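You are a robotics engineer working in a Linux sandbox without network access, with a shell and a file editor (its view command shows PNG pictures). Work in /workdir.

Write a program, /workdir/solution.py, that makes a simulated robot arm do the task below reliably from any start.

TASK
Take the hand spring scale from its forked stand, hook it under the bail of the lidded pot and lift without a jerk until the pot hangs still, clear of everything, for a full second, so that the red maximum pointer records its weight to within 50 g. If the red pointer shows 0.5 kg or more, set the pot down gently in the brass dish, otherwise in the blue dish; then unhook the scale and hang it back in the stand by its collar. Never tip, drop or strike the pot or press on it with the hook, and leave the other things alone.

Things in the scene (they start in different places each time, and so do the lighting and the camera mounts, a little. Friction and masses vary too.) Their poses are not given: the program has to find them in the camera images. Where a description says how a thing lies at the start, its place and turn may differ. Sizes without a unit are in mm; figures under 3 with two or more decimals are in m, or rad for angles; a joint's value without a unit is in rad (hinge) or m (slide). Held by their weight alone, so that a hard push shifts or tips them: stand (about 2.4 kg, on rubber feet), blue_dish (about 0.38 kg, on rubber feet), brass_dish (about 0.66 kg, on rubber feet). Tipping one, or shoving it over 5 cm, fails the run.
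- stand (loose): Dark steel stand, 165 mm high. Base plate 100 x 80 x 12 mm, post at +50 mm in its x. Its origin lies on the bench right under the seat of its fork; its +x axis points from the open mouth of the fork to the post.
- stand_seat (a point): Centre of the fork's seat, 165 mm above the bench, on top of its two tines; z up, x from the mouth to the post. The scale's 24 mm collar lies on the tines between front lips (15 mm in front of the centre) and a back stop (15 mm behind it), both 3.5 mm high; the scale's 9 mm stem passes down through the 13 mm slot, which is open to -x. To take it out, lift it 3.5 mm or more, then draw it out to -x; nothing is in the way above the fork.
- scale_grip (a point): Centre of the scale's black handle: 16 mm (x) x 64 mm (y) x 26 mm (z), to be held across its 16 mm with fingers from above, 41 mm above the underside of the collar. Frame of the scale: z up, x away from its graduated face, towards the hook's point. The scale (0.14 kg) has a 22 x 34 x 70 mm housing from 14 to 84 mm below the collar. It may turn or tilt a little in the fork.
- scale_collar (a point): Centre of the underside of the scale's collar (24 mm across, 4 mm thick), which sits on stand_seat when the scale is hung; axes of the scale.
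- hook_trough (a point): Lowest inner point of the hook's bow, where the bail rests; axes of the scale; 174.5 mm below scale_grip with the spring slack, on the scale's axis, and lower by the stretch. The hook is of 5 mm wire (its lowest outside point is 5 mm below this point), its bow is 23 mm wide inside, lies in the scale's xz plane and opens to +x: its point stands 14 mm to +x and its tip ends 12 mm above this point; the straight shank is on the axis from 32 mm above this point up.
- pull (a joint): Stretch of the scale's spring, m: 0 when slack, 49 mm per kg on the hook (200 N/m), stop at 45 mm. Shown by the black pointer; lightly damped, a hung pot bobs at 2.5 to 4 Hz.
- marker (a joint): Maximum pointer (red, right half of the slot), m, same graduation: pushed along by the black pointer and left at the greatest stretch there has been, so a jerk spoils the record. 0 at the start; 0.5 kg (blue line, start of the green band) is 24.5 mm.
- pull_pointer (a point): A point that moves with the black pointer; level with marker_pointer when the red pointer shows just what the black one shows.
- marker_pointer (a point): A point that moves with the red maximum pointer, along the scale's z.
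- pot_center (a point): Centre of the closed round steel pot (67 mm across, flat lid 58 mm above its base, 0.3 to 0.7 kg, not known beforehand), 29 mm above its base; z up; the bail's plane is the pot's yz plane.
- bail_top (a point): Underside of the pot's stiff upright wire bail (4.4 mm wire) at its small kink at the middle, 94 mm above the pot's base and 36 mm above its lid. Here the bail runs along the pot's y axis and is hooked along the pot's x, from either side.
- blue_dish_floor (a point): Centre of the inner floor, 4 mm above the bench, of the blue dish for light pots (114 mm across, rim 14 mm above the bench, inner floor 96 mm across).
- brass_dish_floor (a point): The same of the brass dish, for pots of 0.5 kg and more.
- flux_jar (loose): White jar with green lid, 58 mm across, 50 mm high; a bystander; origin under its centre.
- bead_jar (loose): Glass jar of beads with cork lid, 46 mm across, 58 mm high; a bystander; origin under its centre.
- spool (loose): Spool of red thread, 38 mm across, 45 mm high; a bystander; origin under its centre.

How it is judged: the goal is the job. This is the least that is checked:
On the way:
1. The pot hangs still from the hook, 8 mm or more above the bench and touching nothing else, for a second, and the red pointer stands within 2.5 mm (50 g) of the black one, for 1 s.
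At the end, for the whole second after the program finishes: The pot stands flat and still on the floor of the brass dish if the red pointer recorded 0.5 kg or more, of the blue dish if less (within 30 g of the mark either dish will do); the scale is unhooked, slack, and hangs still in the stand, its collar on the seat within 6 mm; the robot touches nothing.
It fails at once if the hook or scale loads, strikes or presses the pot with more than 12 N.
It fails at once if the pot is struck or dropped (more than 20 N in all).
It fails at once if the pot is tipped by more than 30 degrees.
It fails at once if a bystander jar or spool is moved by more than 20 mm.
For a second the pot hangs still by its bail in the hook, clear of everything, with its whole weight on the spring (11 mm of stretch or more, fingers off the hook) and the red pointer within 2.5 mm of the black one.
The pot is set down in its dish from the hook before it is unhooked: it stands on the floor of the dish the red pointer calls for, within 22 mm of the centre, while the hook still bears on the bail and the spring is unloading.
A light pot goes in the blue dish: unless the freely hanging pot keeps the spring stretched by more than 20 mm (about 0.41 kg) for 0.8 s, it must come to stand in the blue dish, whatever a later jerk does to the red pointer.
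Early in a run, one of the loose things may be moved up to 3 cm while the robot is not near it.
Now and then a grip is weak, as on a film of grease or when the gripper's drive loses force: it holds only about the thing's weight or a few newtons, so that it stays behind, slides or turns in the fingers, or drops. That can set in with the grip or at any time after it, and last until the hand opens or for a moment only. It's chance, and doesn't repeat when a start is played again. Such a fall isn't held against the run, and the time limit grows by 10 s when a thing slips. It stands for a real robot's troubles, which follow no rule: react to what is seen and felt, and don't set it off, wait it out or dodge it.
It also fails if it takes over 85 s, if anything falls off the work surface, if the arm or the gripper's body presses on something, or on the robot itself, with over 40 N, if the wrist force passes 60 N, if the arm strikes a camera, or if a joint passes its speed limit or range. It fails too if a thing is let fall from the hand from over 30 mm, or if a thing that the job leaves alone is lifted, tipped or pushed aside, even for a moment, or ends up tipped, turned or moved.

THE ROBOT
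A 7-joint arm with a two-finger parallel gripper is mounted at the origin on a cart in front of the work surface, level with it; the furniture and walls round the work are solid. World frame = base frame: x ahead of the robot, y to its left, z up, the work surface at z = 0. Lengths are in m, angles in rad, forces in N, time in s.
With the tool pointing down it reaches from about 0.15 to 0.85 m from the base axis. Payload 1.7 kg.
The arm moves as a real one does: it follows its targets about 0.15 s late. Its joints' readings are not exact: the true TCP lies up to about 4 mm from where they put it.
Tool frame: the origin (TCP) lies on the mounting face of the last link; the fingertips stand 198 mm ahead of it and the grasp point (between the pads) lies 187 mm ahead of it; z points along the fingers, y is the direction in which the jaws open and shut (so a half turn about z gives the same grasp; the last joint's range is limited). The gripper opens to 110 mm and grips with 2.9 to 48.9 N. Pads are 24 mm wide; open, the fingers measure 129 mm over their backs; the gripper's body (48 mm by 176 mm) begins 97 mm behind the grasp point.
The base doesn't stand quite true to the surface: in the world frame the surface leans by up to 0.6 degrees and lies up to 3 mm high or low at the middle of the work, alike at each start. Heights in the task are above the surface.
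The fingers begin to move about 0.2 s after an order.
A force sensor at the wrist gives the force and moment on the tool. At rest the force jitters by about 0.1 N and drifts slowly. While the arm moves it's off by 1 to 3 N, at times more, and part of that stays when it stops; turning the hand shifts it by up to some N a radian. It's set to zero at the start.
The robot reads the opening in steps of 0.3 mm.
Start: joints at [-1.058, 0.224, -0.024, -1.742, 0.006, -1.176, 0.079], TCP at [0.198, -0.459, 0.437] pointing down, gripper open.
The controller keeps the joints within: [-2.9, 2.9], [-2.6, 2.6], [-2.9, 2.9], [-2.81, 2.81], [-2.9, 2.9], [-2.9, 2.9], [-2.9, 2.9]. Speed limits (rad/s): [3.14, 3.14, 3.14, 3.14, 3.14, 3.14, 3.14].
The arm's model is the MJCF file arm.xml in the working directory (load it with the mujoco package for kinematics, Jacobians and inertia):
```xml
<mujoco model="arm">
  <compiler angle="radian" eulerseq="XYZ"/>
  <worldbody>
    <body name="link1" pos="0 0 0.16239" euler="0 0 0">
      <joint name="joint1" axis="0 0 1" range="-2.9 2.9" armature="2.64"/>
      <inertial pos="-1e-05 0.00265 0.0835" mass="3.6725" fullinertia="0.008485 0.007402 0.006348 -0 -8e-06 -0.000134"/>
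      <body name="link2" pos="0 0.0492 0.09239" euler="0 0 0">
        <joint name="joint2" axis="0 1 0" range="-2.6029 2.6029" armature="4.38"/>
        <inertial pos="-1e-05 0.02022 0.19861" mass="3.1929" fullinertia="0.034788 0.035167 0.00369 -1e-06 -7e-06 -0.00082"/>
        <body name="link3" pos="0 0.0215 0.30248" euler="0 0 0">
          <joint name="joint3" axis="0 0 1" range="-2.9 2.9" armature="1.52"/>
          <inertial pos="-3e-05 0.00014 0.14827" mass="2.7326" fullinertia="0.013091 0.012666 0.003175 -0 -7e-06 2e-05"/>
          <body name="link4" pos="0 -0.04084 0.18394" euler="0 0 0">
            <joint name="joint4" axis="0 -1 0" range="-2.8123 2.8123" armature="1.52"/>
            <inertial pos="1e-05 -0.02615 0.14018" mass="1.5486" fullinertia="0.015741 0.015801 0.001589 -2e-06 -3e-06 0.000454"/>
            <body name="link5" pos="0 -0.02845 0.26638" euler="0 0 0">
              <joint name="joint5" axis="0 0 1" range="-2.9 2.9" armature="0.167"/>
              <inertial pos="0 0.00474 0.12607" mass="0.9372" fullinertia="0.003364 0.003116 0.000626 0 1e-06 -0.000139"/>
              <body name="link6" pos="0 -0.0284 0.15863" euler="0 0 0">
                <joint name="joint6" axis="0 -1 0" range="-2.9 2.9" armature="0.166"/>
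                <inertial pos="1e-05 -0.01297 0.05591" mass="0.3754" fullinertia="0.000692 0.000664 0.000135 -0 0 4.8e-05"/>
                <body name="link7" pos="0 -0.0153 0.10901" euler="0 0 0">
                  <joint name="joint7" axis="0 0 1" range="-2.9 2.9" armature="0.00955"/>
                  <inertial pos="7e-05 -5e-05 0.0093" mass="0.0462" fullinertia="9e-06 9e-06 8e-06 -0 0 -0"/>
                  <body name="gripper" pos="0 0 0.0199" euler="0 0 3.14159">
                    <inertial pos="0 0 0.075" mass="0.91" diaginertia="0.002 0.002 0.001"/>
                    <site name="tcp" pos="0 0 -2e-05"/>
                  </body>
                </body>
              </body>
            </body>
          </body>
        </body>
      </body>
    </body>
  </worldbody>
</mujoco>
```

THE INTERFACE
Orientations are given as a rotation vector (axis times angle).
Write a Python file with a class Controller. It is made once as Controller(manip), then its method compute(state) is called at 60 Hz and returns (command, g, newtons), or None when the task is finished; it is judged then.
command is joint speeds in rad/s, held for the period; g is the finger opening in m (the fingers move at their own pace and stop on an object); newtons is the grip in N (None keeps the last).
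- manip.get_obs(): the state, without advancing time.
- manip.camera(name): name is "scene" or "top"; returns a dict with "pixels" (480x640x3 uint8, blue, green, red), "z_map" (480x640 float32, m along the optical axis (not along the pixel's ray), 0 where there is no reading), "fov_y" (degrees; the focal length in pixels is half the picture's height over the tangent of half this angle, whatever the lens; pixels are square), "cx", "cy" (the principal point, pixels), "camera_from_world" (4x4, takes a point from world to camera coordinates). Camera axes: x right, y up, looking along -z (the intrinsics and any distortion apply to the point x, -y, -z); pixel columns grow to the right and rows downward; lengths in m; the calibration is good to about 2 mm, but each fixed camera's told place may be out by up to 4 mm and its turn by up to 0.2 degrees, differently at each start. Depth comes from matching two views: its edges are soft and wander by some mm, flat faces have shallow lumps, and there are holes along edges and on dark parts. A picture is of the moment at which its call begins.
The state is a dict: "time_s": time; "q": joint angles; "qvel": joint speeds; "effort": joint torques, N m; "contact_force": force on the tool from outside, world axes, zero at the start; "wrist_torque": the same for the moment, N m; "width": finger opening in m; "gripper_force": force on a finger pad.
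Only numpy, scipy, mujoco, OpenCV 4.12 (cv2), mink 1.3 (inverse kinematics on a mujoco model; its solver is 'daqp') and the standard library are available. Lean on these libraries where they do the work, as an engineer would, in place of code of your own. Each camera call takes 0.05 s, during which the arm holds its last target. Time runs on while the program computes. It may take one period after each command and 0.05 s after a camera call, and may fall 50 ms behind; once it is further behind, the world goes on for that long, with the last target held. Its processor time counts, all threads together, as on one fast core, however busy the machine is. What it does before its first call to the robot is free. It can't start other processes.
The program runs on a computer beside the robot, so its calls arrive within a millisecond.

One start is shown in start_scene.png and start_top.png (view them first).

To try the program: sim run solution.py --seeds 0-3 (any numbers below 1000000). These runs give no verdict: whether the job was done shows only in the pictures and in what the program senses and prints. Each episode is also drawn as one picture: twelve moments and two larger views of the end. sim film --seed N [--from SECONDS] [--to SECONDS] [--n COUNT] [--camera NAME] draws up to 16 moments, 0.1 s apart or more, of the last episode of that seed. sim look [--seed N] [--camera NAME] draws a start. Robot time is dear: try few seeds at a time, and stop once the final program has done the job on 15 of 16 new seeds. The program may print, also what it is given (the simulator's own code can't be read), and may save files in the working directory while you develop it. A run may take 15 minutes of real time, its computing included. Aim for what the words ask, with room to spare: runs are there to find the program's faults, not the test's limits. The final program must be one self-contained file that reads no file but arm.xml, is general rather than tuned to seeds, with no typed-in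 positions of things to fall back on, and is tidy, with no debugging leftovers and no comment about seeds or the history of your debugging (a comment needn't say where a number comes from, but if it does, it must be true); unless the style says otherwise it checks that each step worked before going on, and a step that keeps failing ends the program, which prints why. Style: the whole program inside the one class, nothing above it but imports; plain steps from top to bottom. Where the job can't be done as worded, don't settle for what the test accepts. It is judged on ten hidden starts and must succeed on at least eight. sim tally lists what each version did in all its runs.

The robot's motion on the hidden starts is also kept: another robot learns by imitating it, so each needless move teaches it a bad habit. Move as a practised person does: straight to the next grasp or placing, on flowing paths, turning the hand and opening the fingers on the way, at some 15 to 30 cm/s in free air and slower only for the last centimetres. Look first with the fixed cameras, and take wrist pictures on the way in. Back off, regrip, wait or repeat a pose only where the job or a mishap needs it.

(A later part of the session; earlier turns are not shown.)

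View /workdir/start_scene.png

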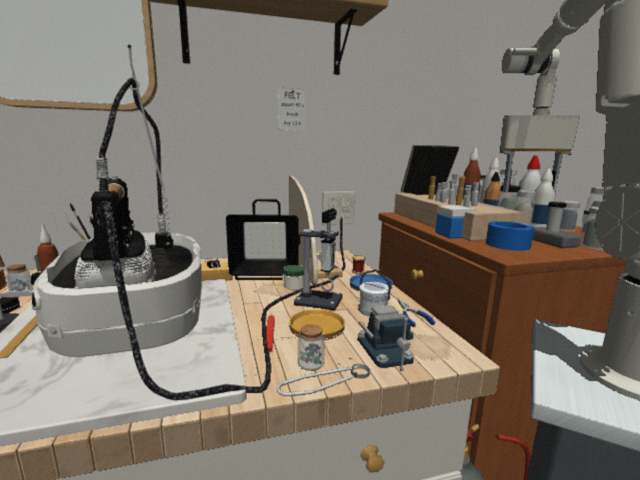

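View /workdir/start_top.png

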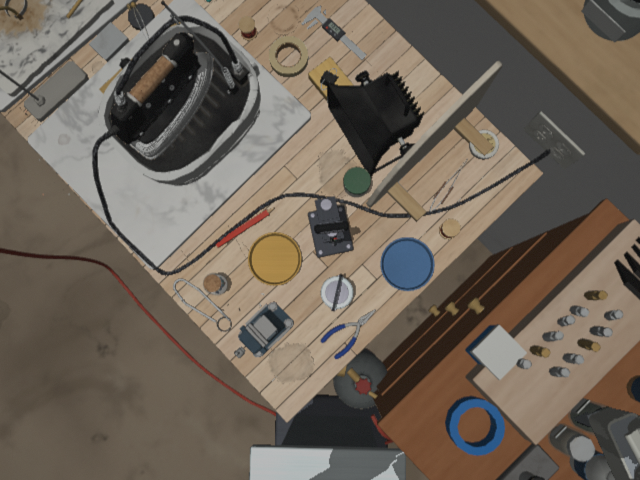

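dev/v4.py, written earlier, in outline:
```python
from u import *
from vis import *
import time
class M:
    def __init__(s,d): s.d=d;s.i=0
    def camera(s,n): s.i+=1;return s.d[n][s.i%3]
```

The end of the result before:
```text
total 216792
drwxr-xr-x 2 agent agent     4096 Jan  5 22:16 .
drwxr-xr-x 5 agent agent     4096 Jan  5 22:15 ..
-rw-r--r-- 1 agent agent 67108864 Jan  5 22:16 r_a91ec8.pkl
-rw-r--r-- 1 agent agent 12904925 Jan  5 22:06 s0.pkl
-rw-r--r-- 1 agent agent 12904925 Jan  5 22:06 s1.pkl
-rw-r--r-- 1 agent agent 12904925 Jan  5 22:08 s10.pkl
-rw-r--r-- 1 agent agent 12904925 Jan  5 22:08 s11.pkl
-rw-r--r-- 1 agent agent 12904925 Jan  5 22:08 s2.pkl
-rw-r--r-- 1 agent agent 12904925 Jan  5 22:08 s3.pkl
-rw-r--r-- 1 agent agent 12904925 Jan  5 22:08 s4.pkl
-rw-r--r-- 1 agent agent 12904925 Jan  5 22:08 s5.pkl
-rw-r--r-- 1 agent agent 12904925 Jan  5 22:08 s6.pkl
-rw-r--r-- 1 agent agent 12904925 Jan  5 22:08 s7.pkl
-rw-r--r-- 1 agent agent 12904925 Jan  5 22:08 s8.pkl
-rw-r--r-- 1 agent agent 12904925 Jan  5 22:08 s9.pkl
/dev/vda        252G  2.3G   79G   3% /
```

```bash
cd /workdir/dev; cat > rec.py <<'E'
import pickle,numpy as np
u=pickle._Unpickler(open('../data/r_a91ec8.pkl','rb'))
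try:u.load()
except Exception as e:print(repr(e))
log=[v for v in u.memo.values() if isinstance(v,np.ndarray) and v.ndim==2 and v.shape[1]==38][0]
pics=[v for v in u.memo.values() if isinstance(v,tuple) and len(v)==3 and isinstance(v[0],str) and isinstance(v[2],dict)]
print(log.shape,[p[0] for p in pics]);pickle.dump(dict(log=log,pics=pics,marks=[]),open('../data/r3.pkl','wb'))
E
python3 rec.py; rm ../data/r_a*; cat > plot.py <<'E'
import sys,pickle,numpy as np,cv2
def plot(t,rows,marks=(),fn='A.png',W=1900,H=230):
    im=np.full((H*len(rows),W,3),255,np.uint8);X=lambda a:(70+(a-t[0])/(t[-1]-t[0])*(W-80))
    for i,(n,y) in enumerate(rows):
        y=y.reshape(len(t),-1);lo,hi=np.nanmin(y),np.nanmax(y)+1e-9;Y=lambda a:i*H+H-15-(a-lo)/(hi-lo)*(H-30)
        for g in np.linspace(lo,hi,6): cv2.line(im,(70,int(Y(g))),(W,int(Y(g))),(225,)*3);cv2.putText(im,f'{g:.4g}',(0,int(Y(g))+4),0,.4,(0,0,0))
        for g in range(int(t[0])+1,int(t[-1])+1): cv2.line(im,(int(X(g)),i*H),(int(X(g)),i*H+H),(225,)*3);cv2.putText(im,str(g),(int(X(g)),i*H+H-2),0,.4,(0,0,0))
        for k,c in zip(y.T,[(0,0,220),(0,150,0),(220,0,0),(0,0,0),(0,160,200),(200,0,200),(200,200,0)]): cv2.polylines(im,[np.int32(np.c_[X(t),Y(k)])],False,c,1,cv2.LINE_AA)
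        cv2.putText(im,n,(80,i*H+20),0,.6,(0,0,0))
    for j,(n,a) in enumerate(marks): cv2.putText(im,'|'+n,(int(X(a)),40+14*(j%4)),0,.45,(120,0,120))
    cv2.imwrite(fn,im)
if __name__=='__main__':
    d=pickle.load(open(f'../data/r{sys.argv[1]}.pkl','rb'));L=d['log']
    if len(sys.argv)>3:L=L[(L[:,0]>float(sys.argv[2]))&(L[:,0]<float(sys.argv[3]))]
    plot(L[:,0],[('cmd',(L[:,1:4]-L[-1,1:4])*1e3),('meas-cmd',np.clip((L[:,5:8]-L[:,1:4])*1e3,-4,4)),('Fxy',L[:,9:11]),('Fz',L[:,11]),('M',L[:,12:15]),('w,grip',np.c_[L[:,15].clip(0,.05)*1e3,L[:,16]]),('q-qc',(L[:,17:24]-L[:,24:31]).clip(-.004,.004))],d['marks'],sys.argv[4] if len(sys.argv)>4 else 'A.png')
E
python3 plot.py 3; python3 plot.py 3 15 35 B.png
```

View /workdir/dev/A.png

View /workdir/dev/B.png

```text
EOFError()
(2514, 38) ['above', 'around', 'gripped', 'out', 'prehook', 'in', 'hang']
```

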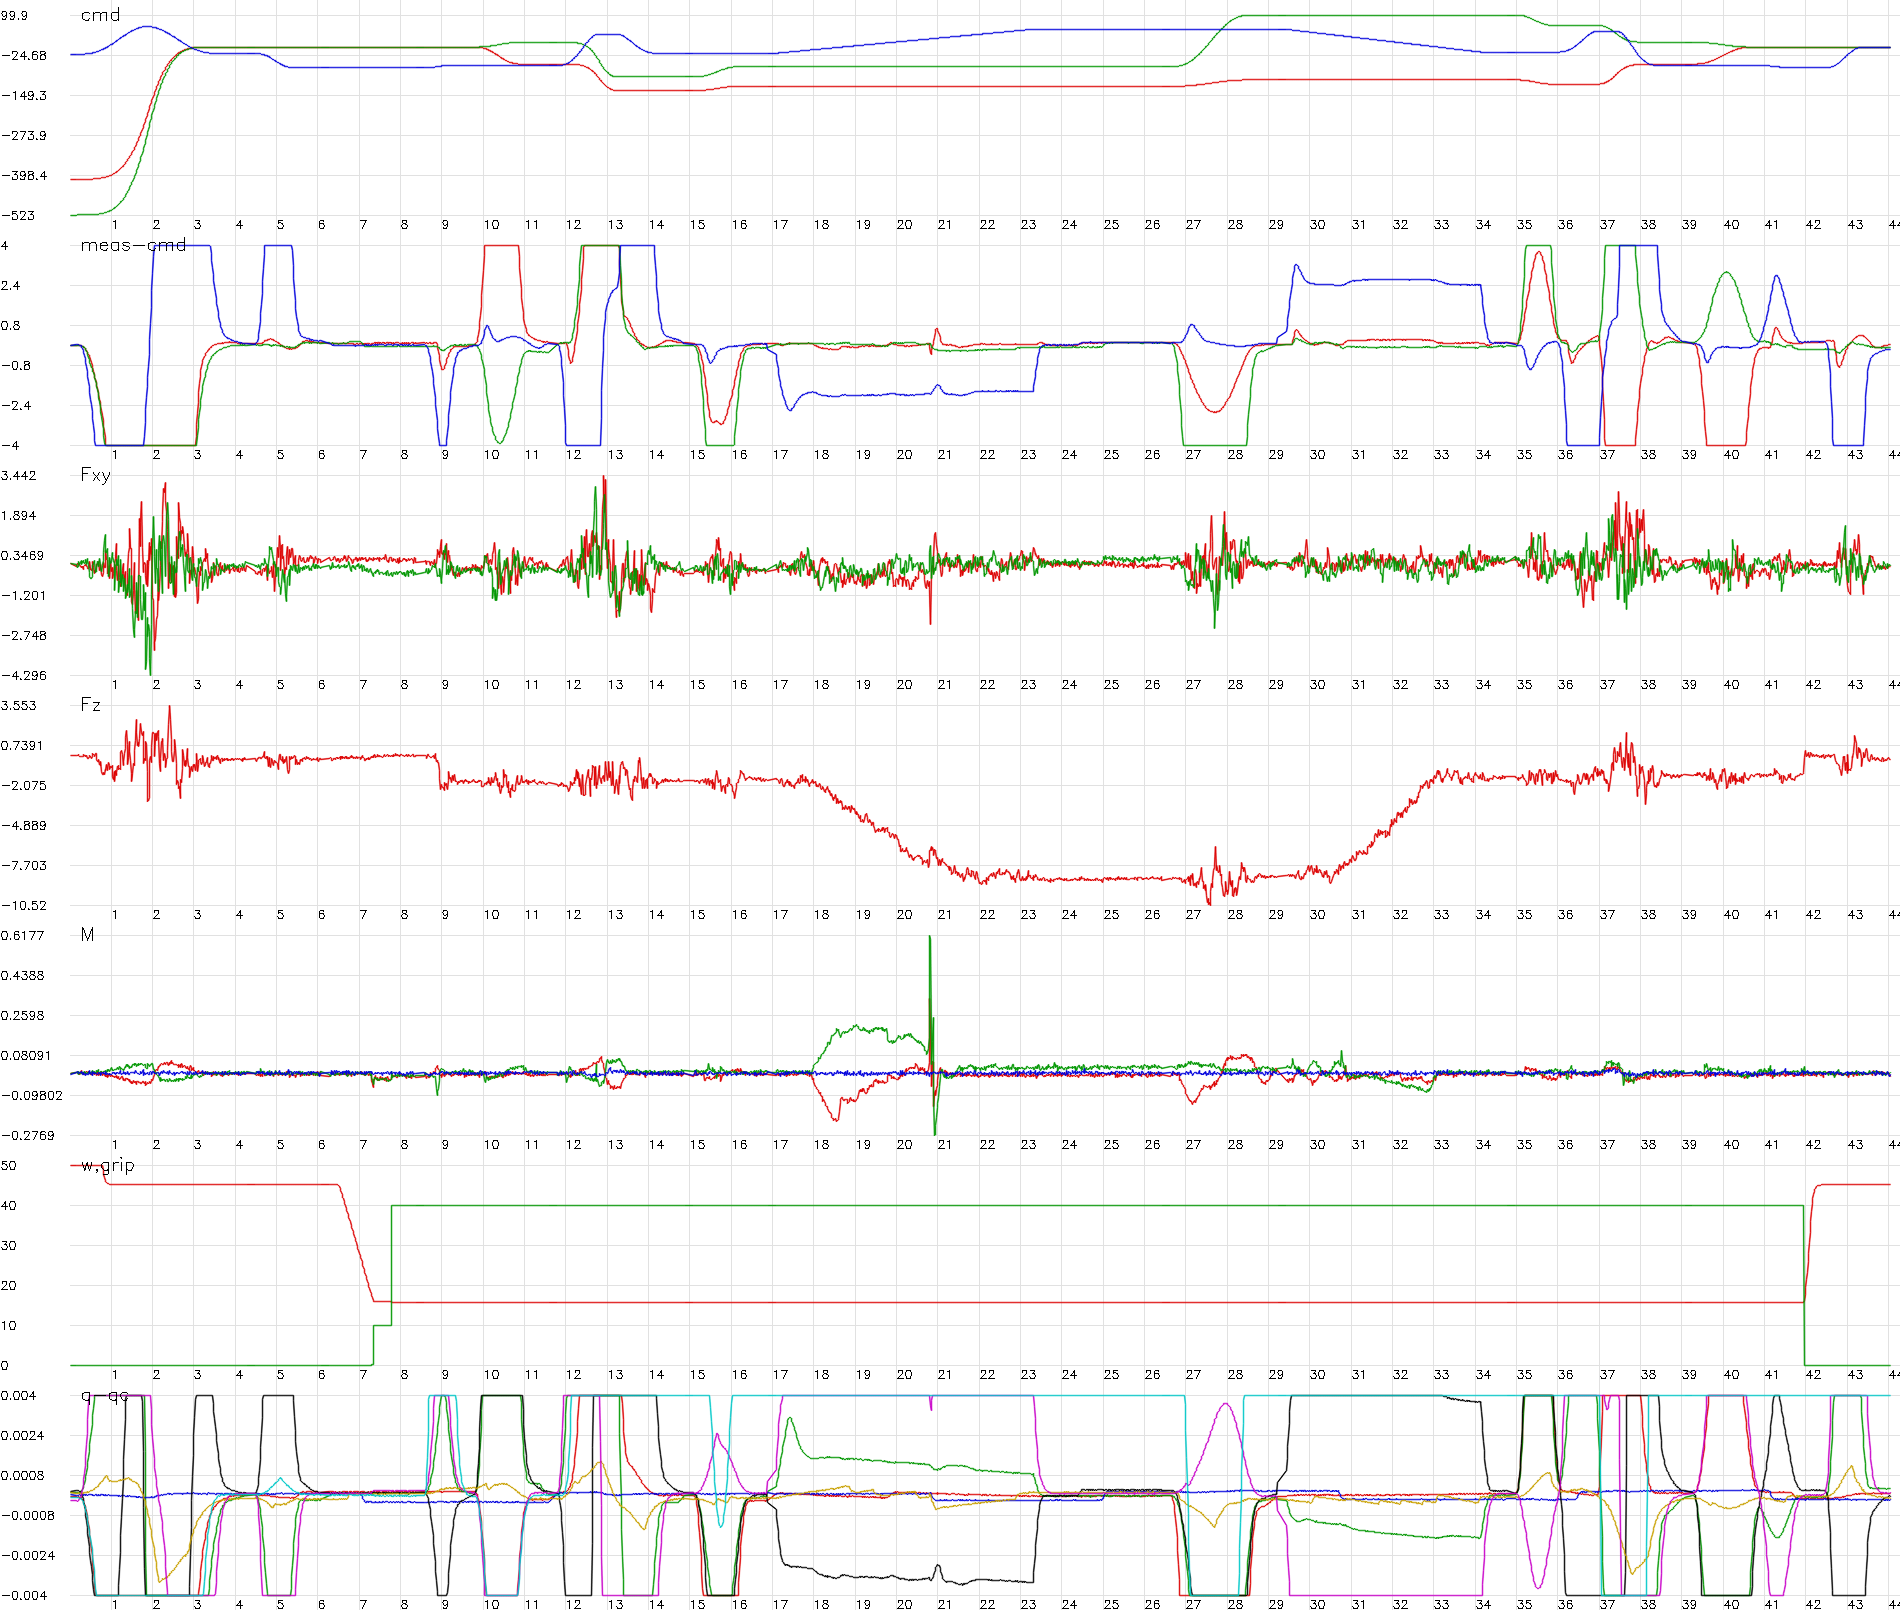

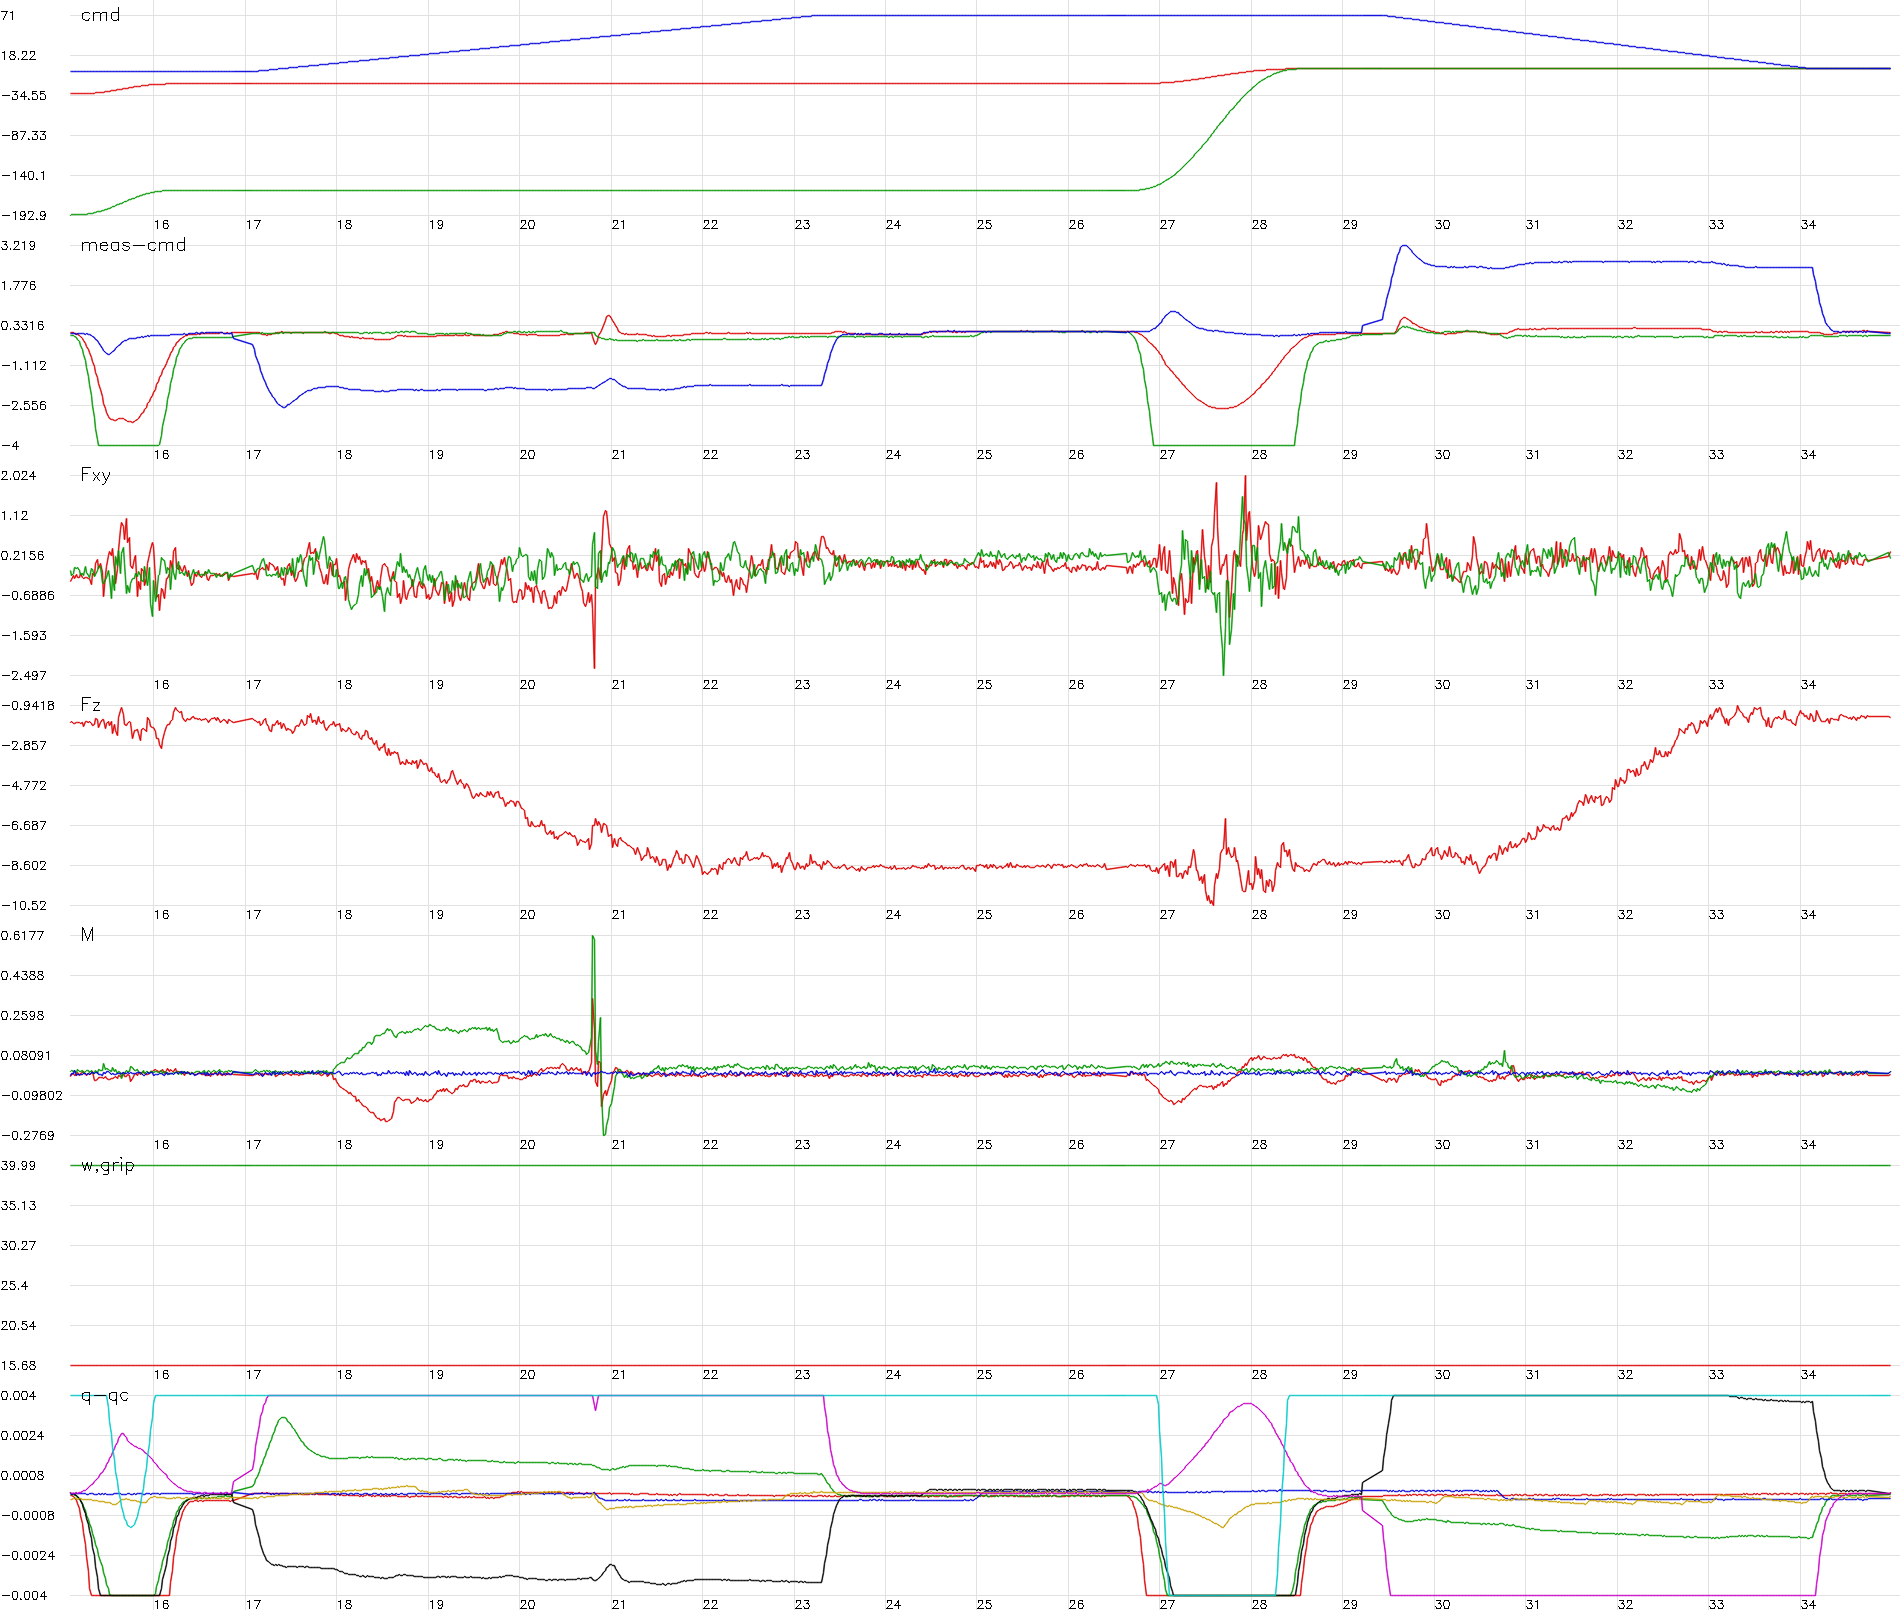

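```bash
cd /workdir/dev; cat > v5.py <<'E'
from v4 import *
d=pickle.load(open('../data/r3.pkl','rb'));A=[];B=[]
V=Vis();V.manip=M(load(3));V.bench={};V.look('scene');V.look('top')
for n,p,c in d['pics']:
    if n in('around',):continue
    V.manip=M(c);w=V.look('scene',3);u=V.project(w,p[:3]-[0,0,.02])[0].astype(int)
    im=up(np.uint8(255*(w.image[u[1]-115:u[1]+135,u[0]-45:u[0]+45]/255)**.7),4.5,cv2.INTER_CUBIC)
    for z in (0.097,0,-.041,-.055,-.125,-.1745):
        q=V.project(w,p[:3]+[0,0,z-.002])[0];cv2.circle(im,tuple(int(a) for a in (q-u+[45.5,115.5])*4.5),2,(0,0,255),-1)
    A.append(im);B.append(up(c['top'][0]['pixels'][130:400,180:450],1.5))
cv2.imwrite('A.png',np.vstack([np.hstack(A),np.hstack(B)]))
E
python3 v5.py
```

View /workdir/dev/A.png

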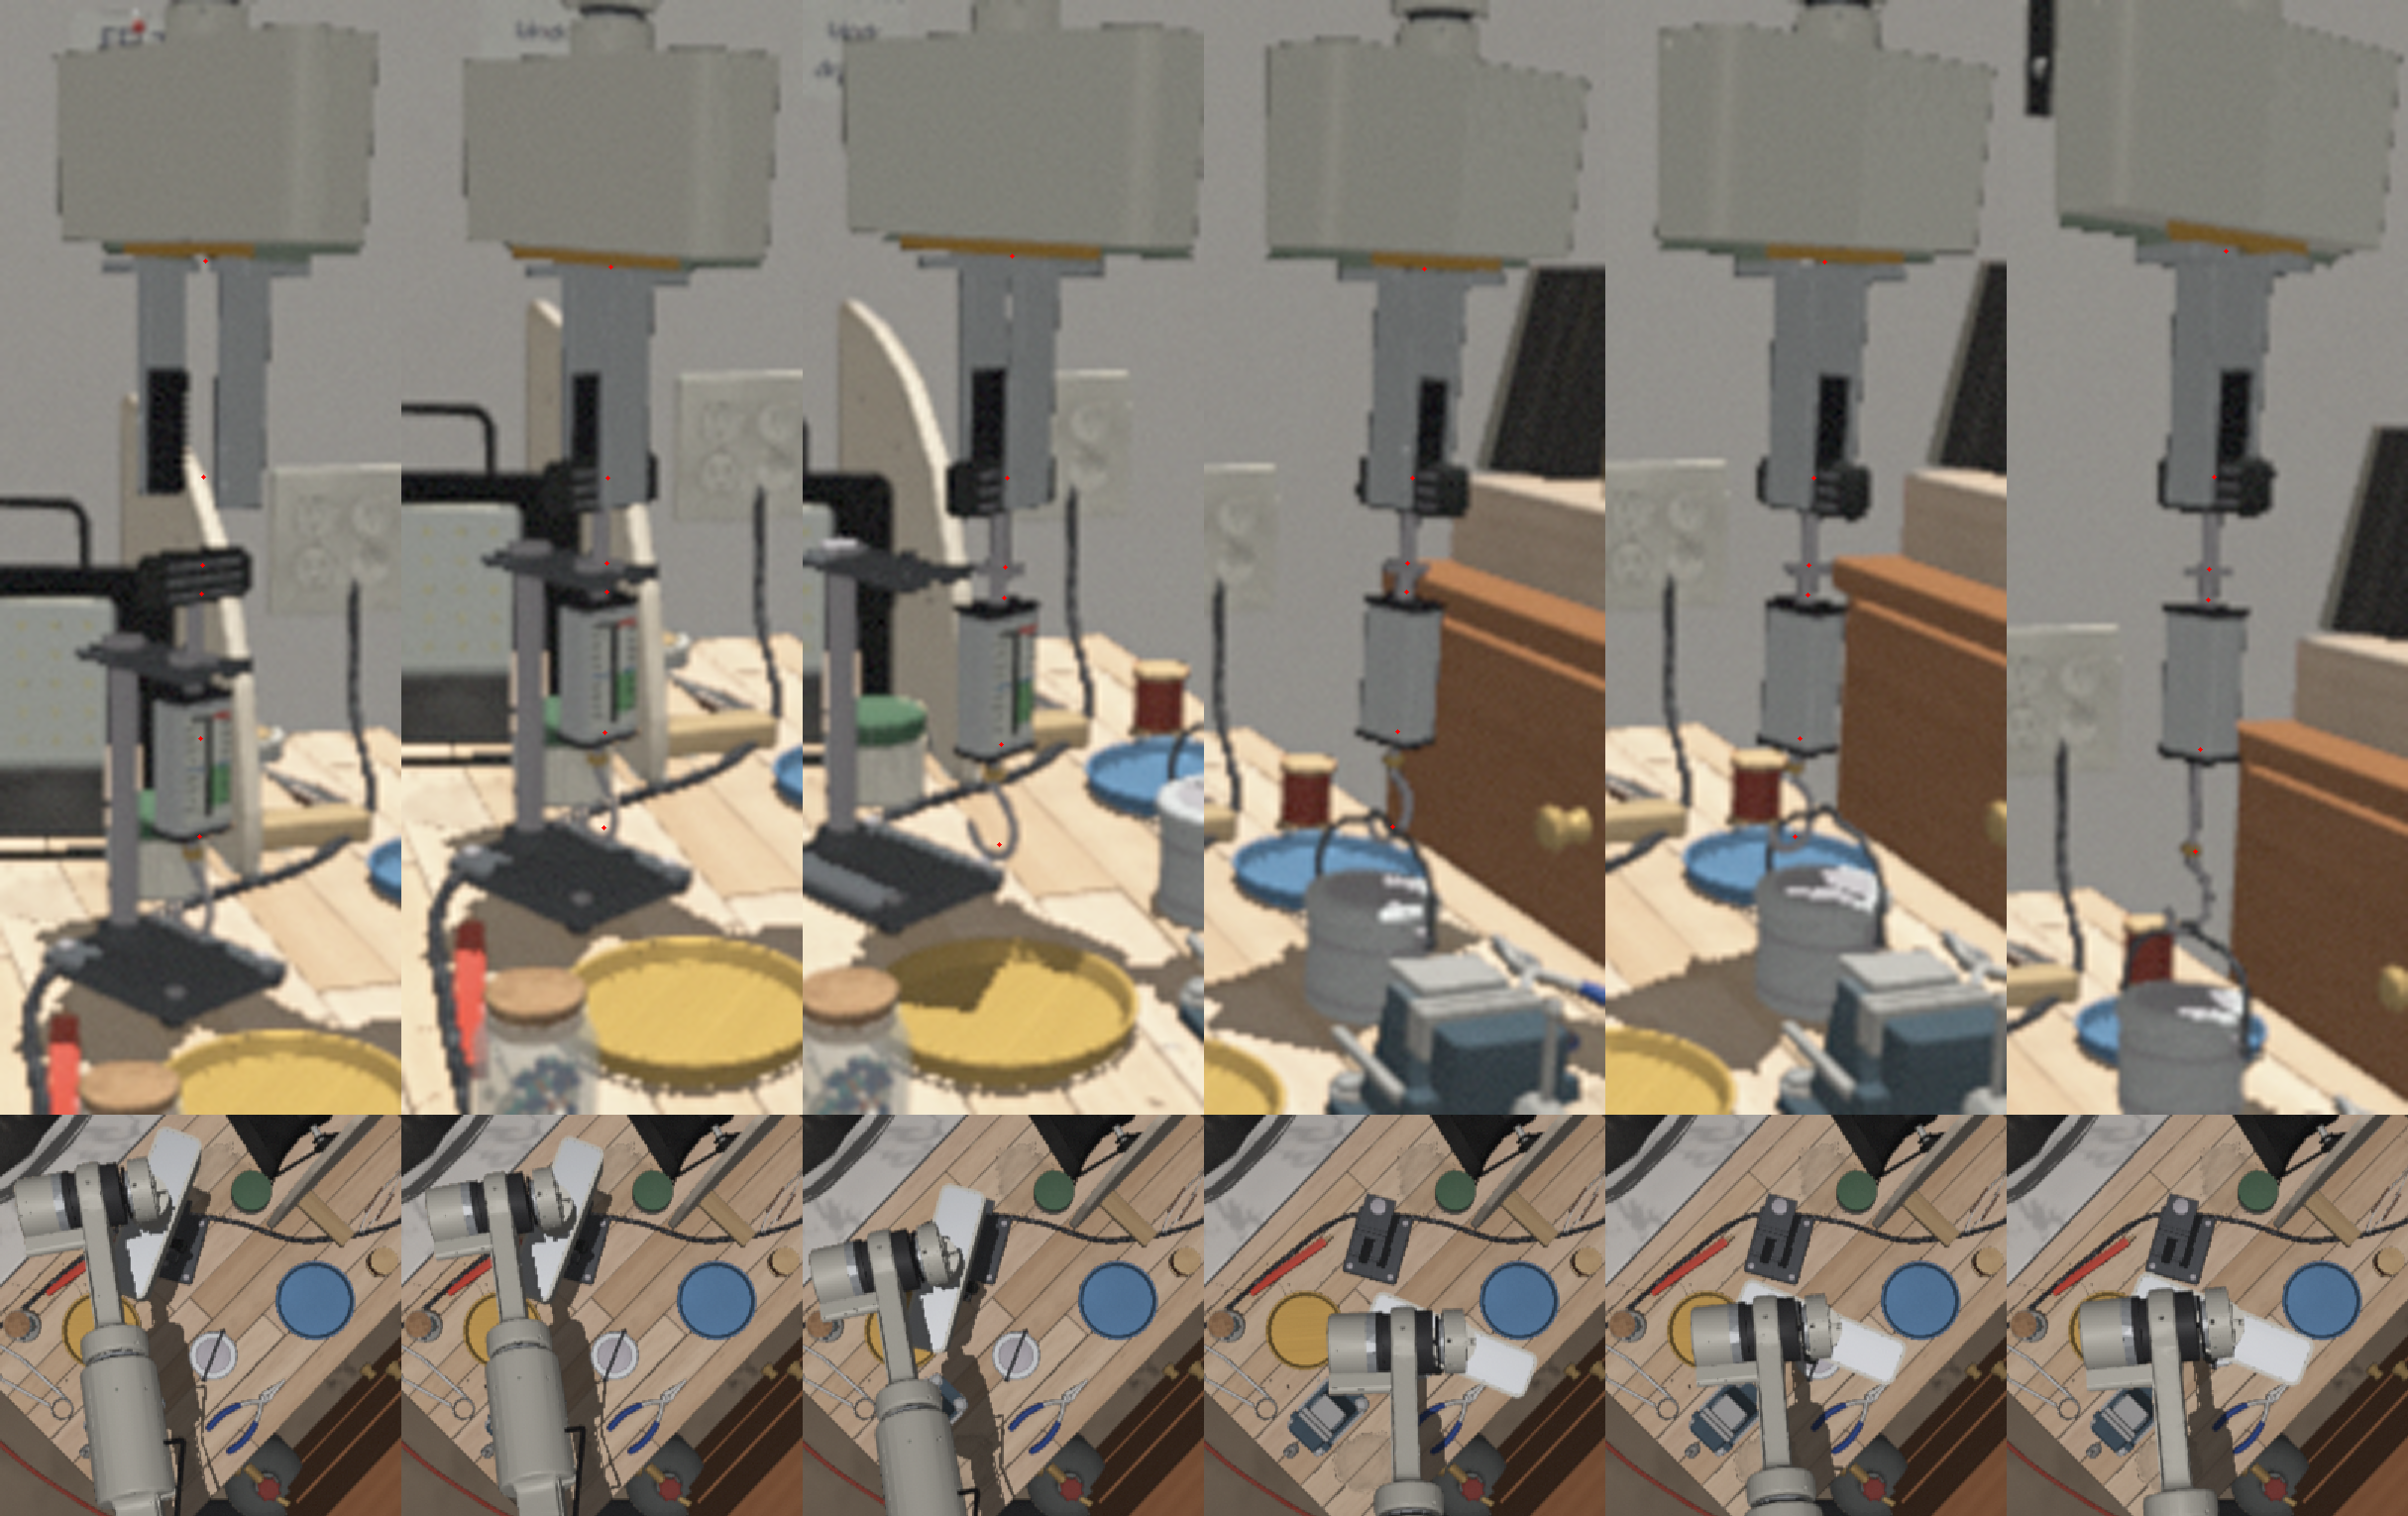

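```bash
cd /workdir/dev; cat > v6.py <<'E'
from v4 import *
d=pickle.load(open('../data/r3.pkl','rb'));A=[];B=[]
V=Vis();V.manip=M(load(3));V.bench={};V.look('scene');st=V.find_stand(V.look('top',3))
def rect(v,p,z,half=.1,n=600):
    g=np.linspace(-half,half,n);X,Y=np.meshgrid(g,-g)
    im=np.uint8(255*(V.sample(v.image,V.project(v,V.place(p,np.dstack([X,Y,X*0+z])))[0],cv2.INTER_CUBIC).clip(0,255)/255)**.7)
    k=int(round(n/half*.005))
    for i in range(0,n,k):
        for j in range(0,n,k): cv2.circle(im,(j,i),3 if i==j==n//2 else 1,(0,0,255),-1)
    return im
for n,p,c in d['pics']:
    if n in('around','gripped'):continue
    c['top']*=3;V.manip=M(c);v=V.look('top')
    L=(v.cloud.reshape(-1,3)-p[:3])@V.turn(p[3]);k=(abs(abs(L[:,0])-.07)<.01)&(abs(L[:,1])<.015)&(abs(L[:,2]-.18)<.03);print(n,np.median(L[k,2]))
    A.append(rect(v,p,.182))
A.append(rect(v,st,.165,.05))
cv2.imwrite('A.png',np.vstack([np.hstack(A[:3]),np.hstack(A[3:])]))
E
python3 v6.py
```

View /workdir/dev/A.png

```text
above 0.1880177182191654
out 0.18733070119218223
prehook 0.18780706645933043
in 0.18635509254095933
hang 0.18716287351566213
```

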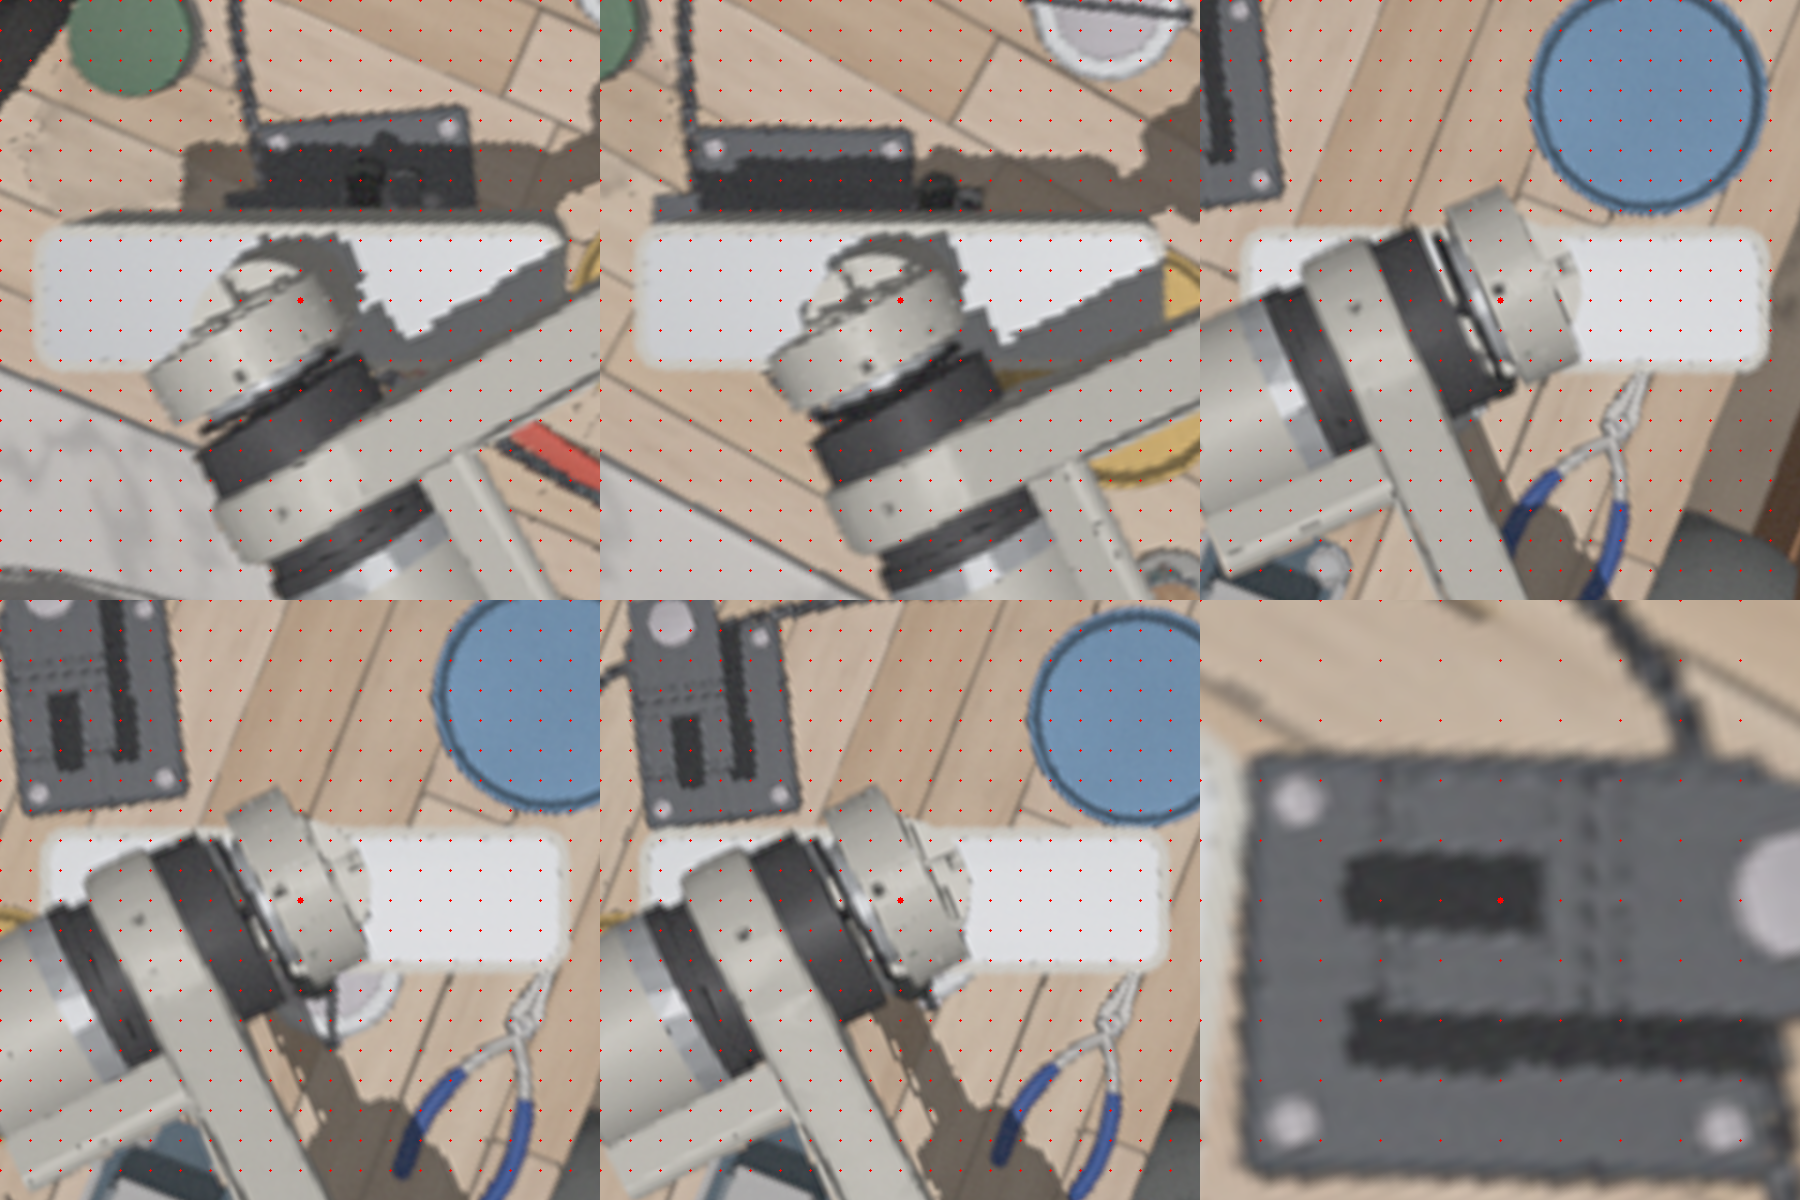

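```bash
cd /workdir/dev; cat > v7.py <<'E'
from v4 import *
np.set_printoptions(precision=1,suppress=True,linewidth=200);K=np.array([1e3,1e3,1e3,57.3])
d=pickle.load(open('../data/r3.pkl','rb'));L=d['log'];print('j7 off',np.degrees((L[:,23]-L[:,30])[[0,300,700,1000,-1]]), L[[0,300,1000],17:24])
V=Vis();V.manip=M(load(3));V.bench={};w0=V.look('scene',3);v=V.look('top',3);st=V.find_stand(v);pot=V.find_pot(v);print(v.eye*1e3,pot*K)
def box(p,c,h):
    q=abs(p-c)-h;return np.linalg.norm(np.maximum(q,0),axis=-1)+np.minimum(q.max(-1),0)
def cyl(p,c,r,h):
    p=p-c;return box(np.stack([np.hypot(p[...,0],p[...,1]),p[...,2]],-1),0,(r,h))
POT=lambda p:cyl(p,(0,0,.029),.031,.029)
HOU=lambda p:box(p,(0,0,-.09),(.011,.017,.035))
def fit(w,f,pose,z0,z1):
    P=w.cloud.reshape(-1,3);P=P[(np.hypot(*(P[:,:2]-pose[:2]).T)<.045)&(P[:,2]>pose[2]+z0)&(P[:,2]<pose[2]+z1)]
    r=least_squares(lambda x:f((P-pose[:3]-[*x,0])@V.turn(pose[3])),[0,0],loss='cauchy',f_scale=.002,x_scale=.003);return r.x*1e3,len(P),np.median(abs(r.fun))*1e3
z=.186
G=np.vstack([V.line((-.08,-.024,z),(.08,-.024,z),2,30),V.line((-.08,.024,z),(.08,.024,z),2,30),V.line((.088,-.016,z),(.088,.016,z),2),V.line((-.088,-.016,z),(-.088,.016,z),2)])
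for n,p,c in d['pics']:
    c['top']*=3;V.manip=M(c);v=V.look('top');w=V.look('scene',3);q=V.find_pot(v);g,s=V.fit_outline(v,G,p)
    print(n,p*K,None if q is None else q*K,(g-p)*K,round(s,2),fit(w,POT,pot,.015,.052),fit(w,HOU,p,-.118,-.062))
for s in range(12):
    V=Vis();V.manip=M(load(s));V.bench={};v=V.look('top',3);st=V.find_stand(v);pot=V.find_pot(v);hd,_=V.fit_outline(v,V.handle_outline(),st,reaches=(3,2,1.5));sh=V.share;w=V.look('scene',3)
    print(s,(hd-st)*K,round(sh,2),fit(w,POT,pot,.015,.052),fit(w,HOU,hd+[0,0,.206,0],-.118,-.062),fit(w,lambda p:cyl(p,(0,0,.09),.008,.09),np.r_[V.place(st,[.05,0,0]),0],.02,.07))
E
python3 v7.py
```

```text
j7 off [-0.   0.  12.1  0.8  0.8] [[-1.1  0.2 -0.  -1.7  0.  -1.2  0.1]
 [ 0.2  0.5 -0.  -1.5  0.  -1.2  2.1]
 [ 0.1  0.2 -0.  -1.8  0.  -1.2  0.5]]
[ 447.4   -0.4 1463.4] [488.1   3.5   0.   67.6]
above [610.3  64.1 252.1 158.7] [471.    2.9   0.   67.8] [-0.5 -1.4  0.   0.2] 0.64 (array([-18. ,   6.4]), 226, np.float64(0.7709116389771585)) (array([-0.6,  4.7]), 407, np.float64(4.106153210226107))
around [610.3  64.2 208.2 158.7] [468.3   4.    0.   67.8] [-0.6 -1.4  0.   0.2] 0.7 (array([-18.6,   6.7]), 228, np.float64(0.5728638887086672)) (array([-0.3,  5.4]), 489, np.float64(0.9906617717763012))
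gripped [610.3  64.  208.  158.7] [471.1   2.9   0.   67.8] [-0.5 -1.4  0.   0.2] 0.67 (array([-18.4,   6. ]), 240, np.float64(0.7329048664537658)) (array([-0.3,  5.4]), 485, np.float64(0.8595681649396901))
out [557.4  78.5 215.1 164.5] [471.7   2.6   0.   67.7] [-0.6 -1.6  0.   0.2] 0.77 (array([-18.3,   5.9]), 232, np.float64(0.6558606635457126)) (array([-0.9,  5.4]), 444, np.float64(0.9271643678071956))
prehook [ 474.8  -28.9  252.6 -113.2] None [-0.6 -1.4  0.  -0.1] 0.6 (array([-18.2,   6.4]), 240, np.float64(0.5336397033991018)) (array([-0.5,  4.7]), 395, np.float64(0.9706487201713333))
in [ 488.2    3.4  252.5 -113.3] None [-0.5 -1.7  0.   0.1] 0.55 (array([-17.8,   6.2]), 237, np.float64(0.6384724899066094)) (array([-1. ,  5.5]), 399, np.float64(0.6319025032824055))
hang [ 488.2    3.6  327.6 -113.2] None [-0.4 -1.5  0.  -0.1] 0.54 (array([-0.9,  4.5]), 365, np.float64(0.6631886415056008)) (array([-1. ,  5.1]), 437, np.float64(0.7579514687071995))
0 [-0.9  0.4  0.   2.3] 0.82 (array([-6.6, -3.1]), 352, np.float64(0.7882631777106318)) (array([-6.7, -5. ]), 434, np.float64(1.2199968635689258)) (array([-8.4, -6.3]), 167, np.float64(1.7178079517208853))
1 [-0.7 -0.5  0.  -3.5] 0.72 (array([ 5.6, -6. ]), 409, np.float64(0.8900323167322088)) (array([ 3.1, -5.4]), 375, np.float64(1.3481733682222212)) (array([ 3.3, -7.2]), 188, np.float64(2.9389085575442455))
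2 [-1.   0.7  0.  -4.8] 0.85 (array([-7.1, -0.2]), 209, np.float64(1.025027167740236)) (array([-4.9, -2.7]), 411, np.float64(1.0911536649569205)) (array([-6.1, -2.3]), 171, np.float64(2.61001837392146))
3 [-1.2  1.2  0.  -5.9] 0.6 (array([0.3, 5.9]), 460, np.float64(0.8835739825594195)) (array([-0.6,  5.4]), 484, np.float64(0.8787838030549577)) (array([-3. ,  4.3]), 231, np.float64(3.8202607586986765))
4 [-0.5 -2.3  0.  -3.5] 0.9 (array([ 4.2, -1.9]), 391, np.float64(0.8858156775982707)) (array([3.6, 0.4]), 327, np.float64(0.930941761056946)) (array([ 2.3, -3.4]), 156, np.float64(2.150131173283571))
5 [-4.4 -5.5  0.   2.5] 0.92 (array([ 1.8, -2.6]), 271, np.float64(0.8604347447293236)) (array([ 6. , -2.7]), 396, np.float64(0.8241638391858008)) (array([ 4. , -3.1]), 190, np.float64(4.397207913431858))
6 [-1.  -0.1  0.   0.3] 0.85 (array([-0.3,  3.8]), 406, np.float64(1.1105092102027918)) (array([2.4, 3. ]), 242, np.float64(1.0148651892767742)) (array([0.9, 1.8]), 177, np.float64(2.9474110347068665))
7 [-0.9  0.2  0.   4.3] 0.95 (array([-3.3, -3.4]), 430, np.float64(0.8052460132706684)) (array([-1.7, -3.1]), 416, np.float64(1.1996432910101875)) (array([-3.9, -5. ]), 173, np.float64(3.1034154403114296))
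8 [-0.9 -0.6  0.  -1.2] 0.92 (array([1.1, 1.1]), 161, np.float64(1.1012746214907332)) (array([ 5. , -1.8]), 277, np.float64(1.012037066623941)) (array([ 3.6, -3.4]), 171, np.float64(2.4804154262442064))
9 [-1.  -0.6  0.   5.2] 0.93 (array([-9. , -1.4]), 433, np.float64(0.7263652816443672)) (array([-7.3, -1.7]), 356, np.float64(1.6995718021565551)) (array([-8., -2.]), 134, np.float64(1.9055927124215908))
10 [-1.1  0.5  0.   4.4] 0.77 (array([-3. , -0.8]), 404, np.float64(0.9295677998530042)) (array([-2.5, -1.9]), 399, np.float64(1.003379840061571)) (array([-4.6, -2.1]), 159, np.float64(1.8806153671365065))
11 [-0.6  0.9  0.  -4.3] 0.88 (array([2.4, 1.4]), 434, np.float64(0.7931846774713348)) (array([1.7, 2. ]), 381, np.float64(0.857030420799371)) (array([-0.7, -0.9]), 191, np.float64(5.988876957122745))
```

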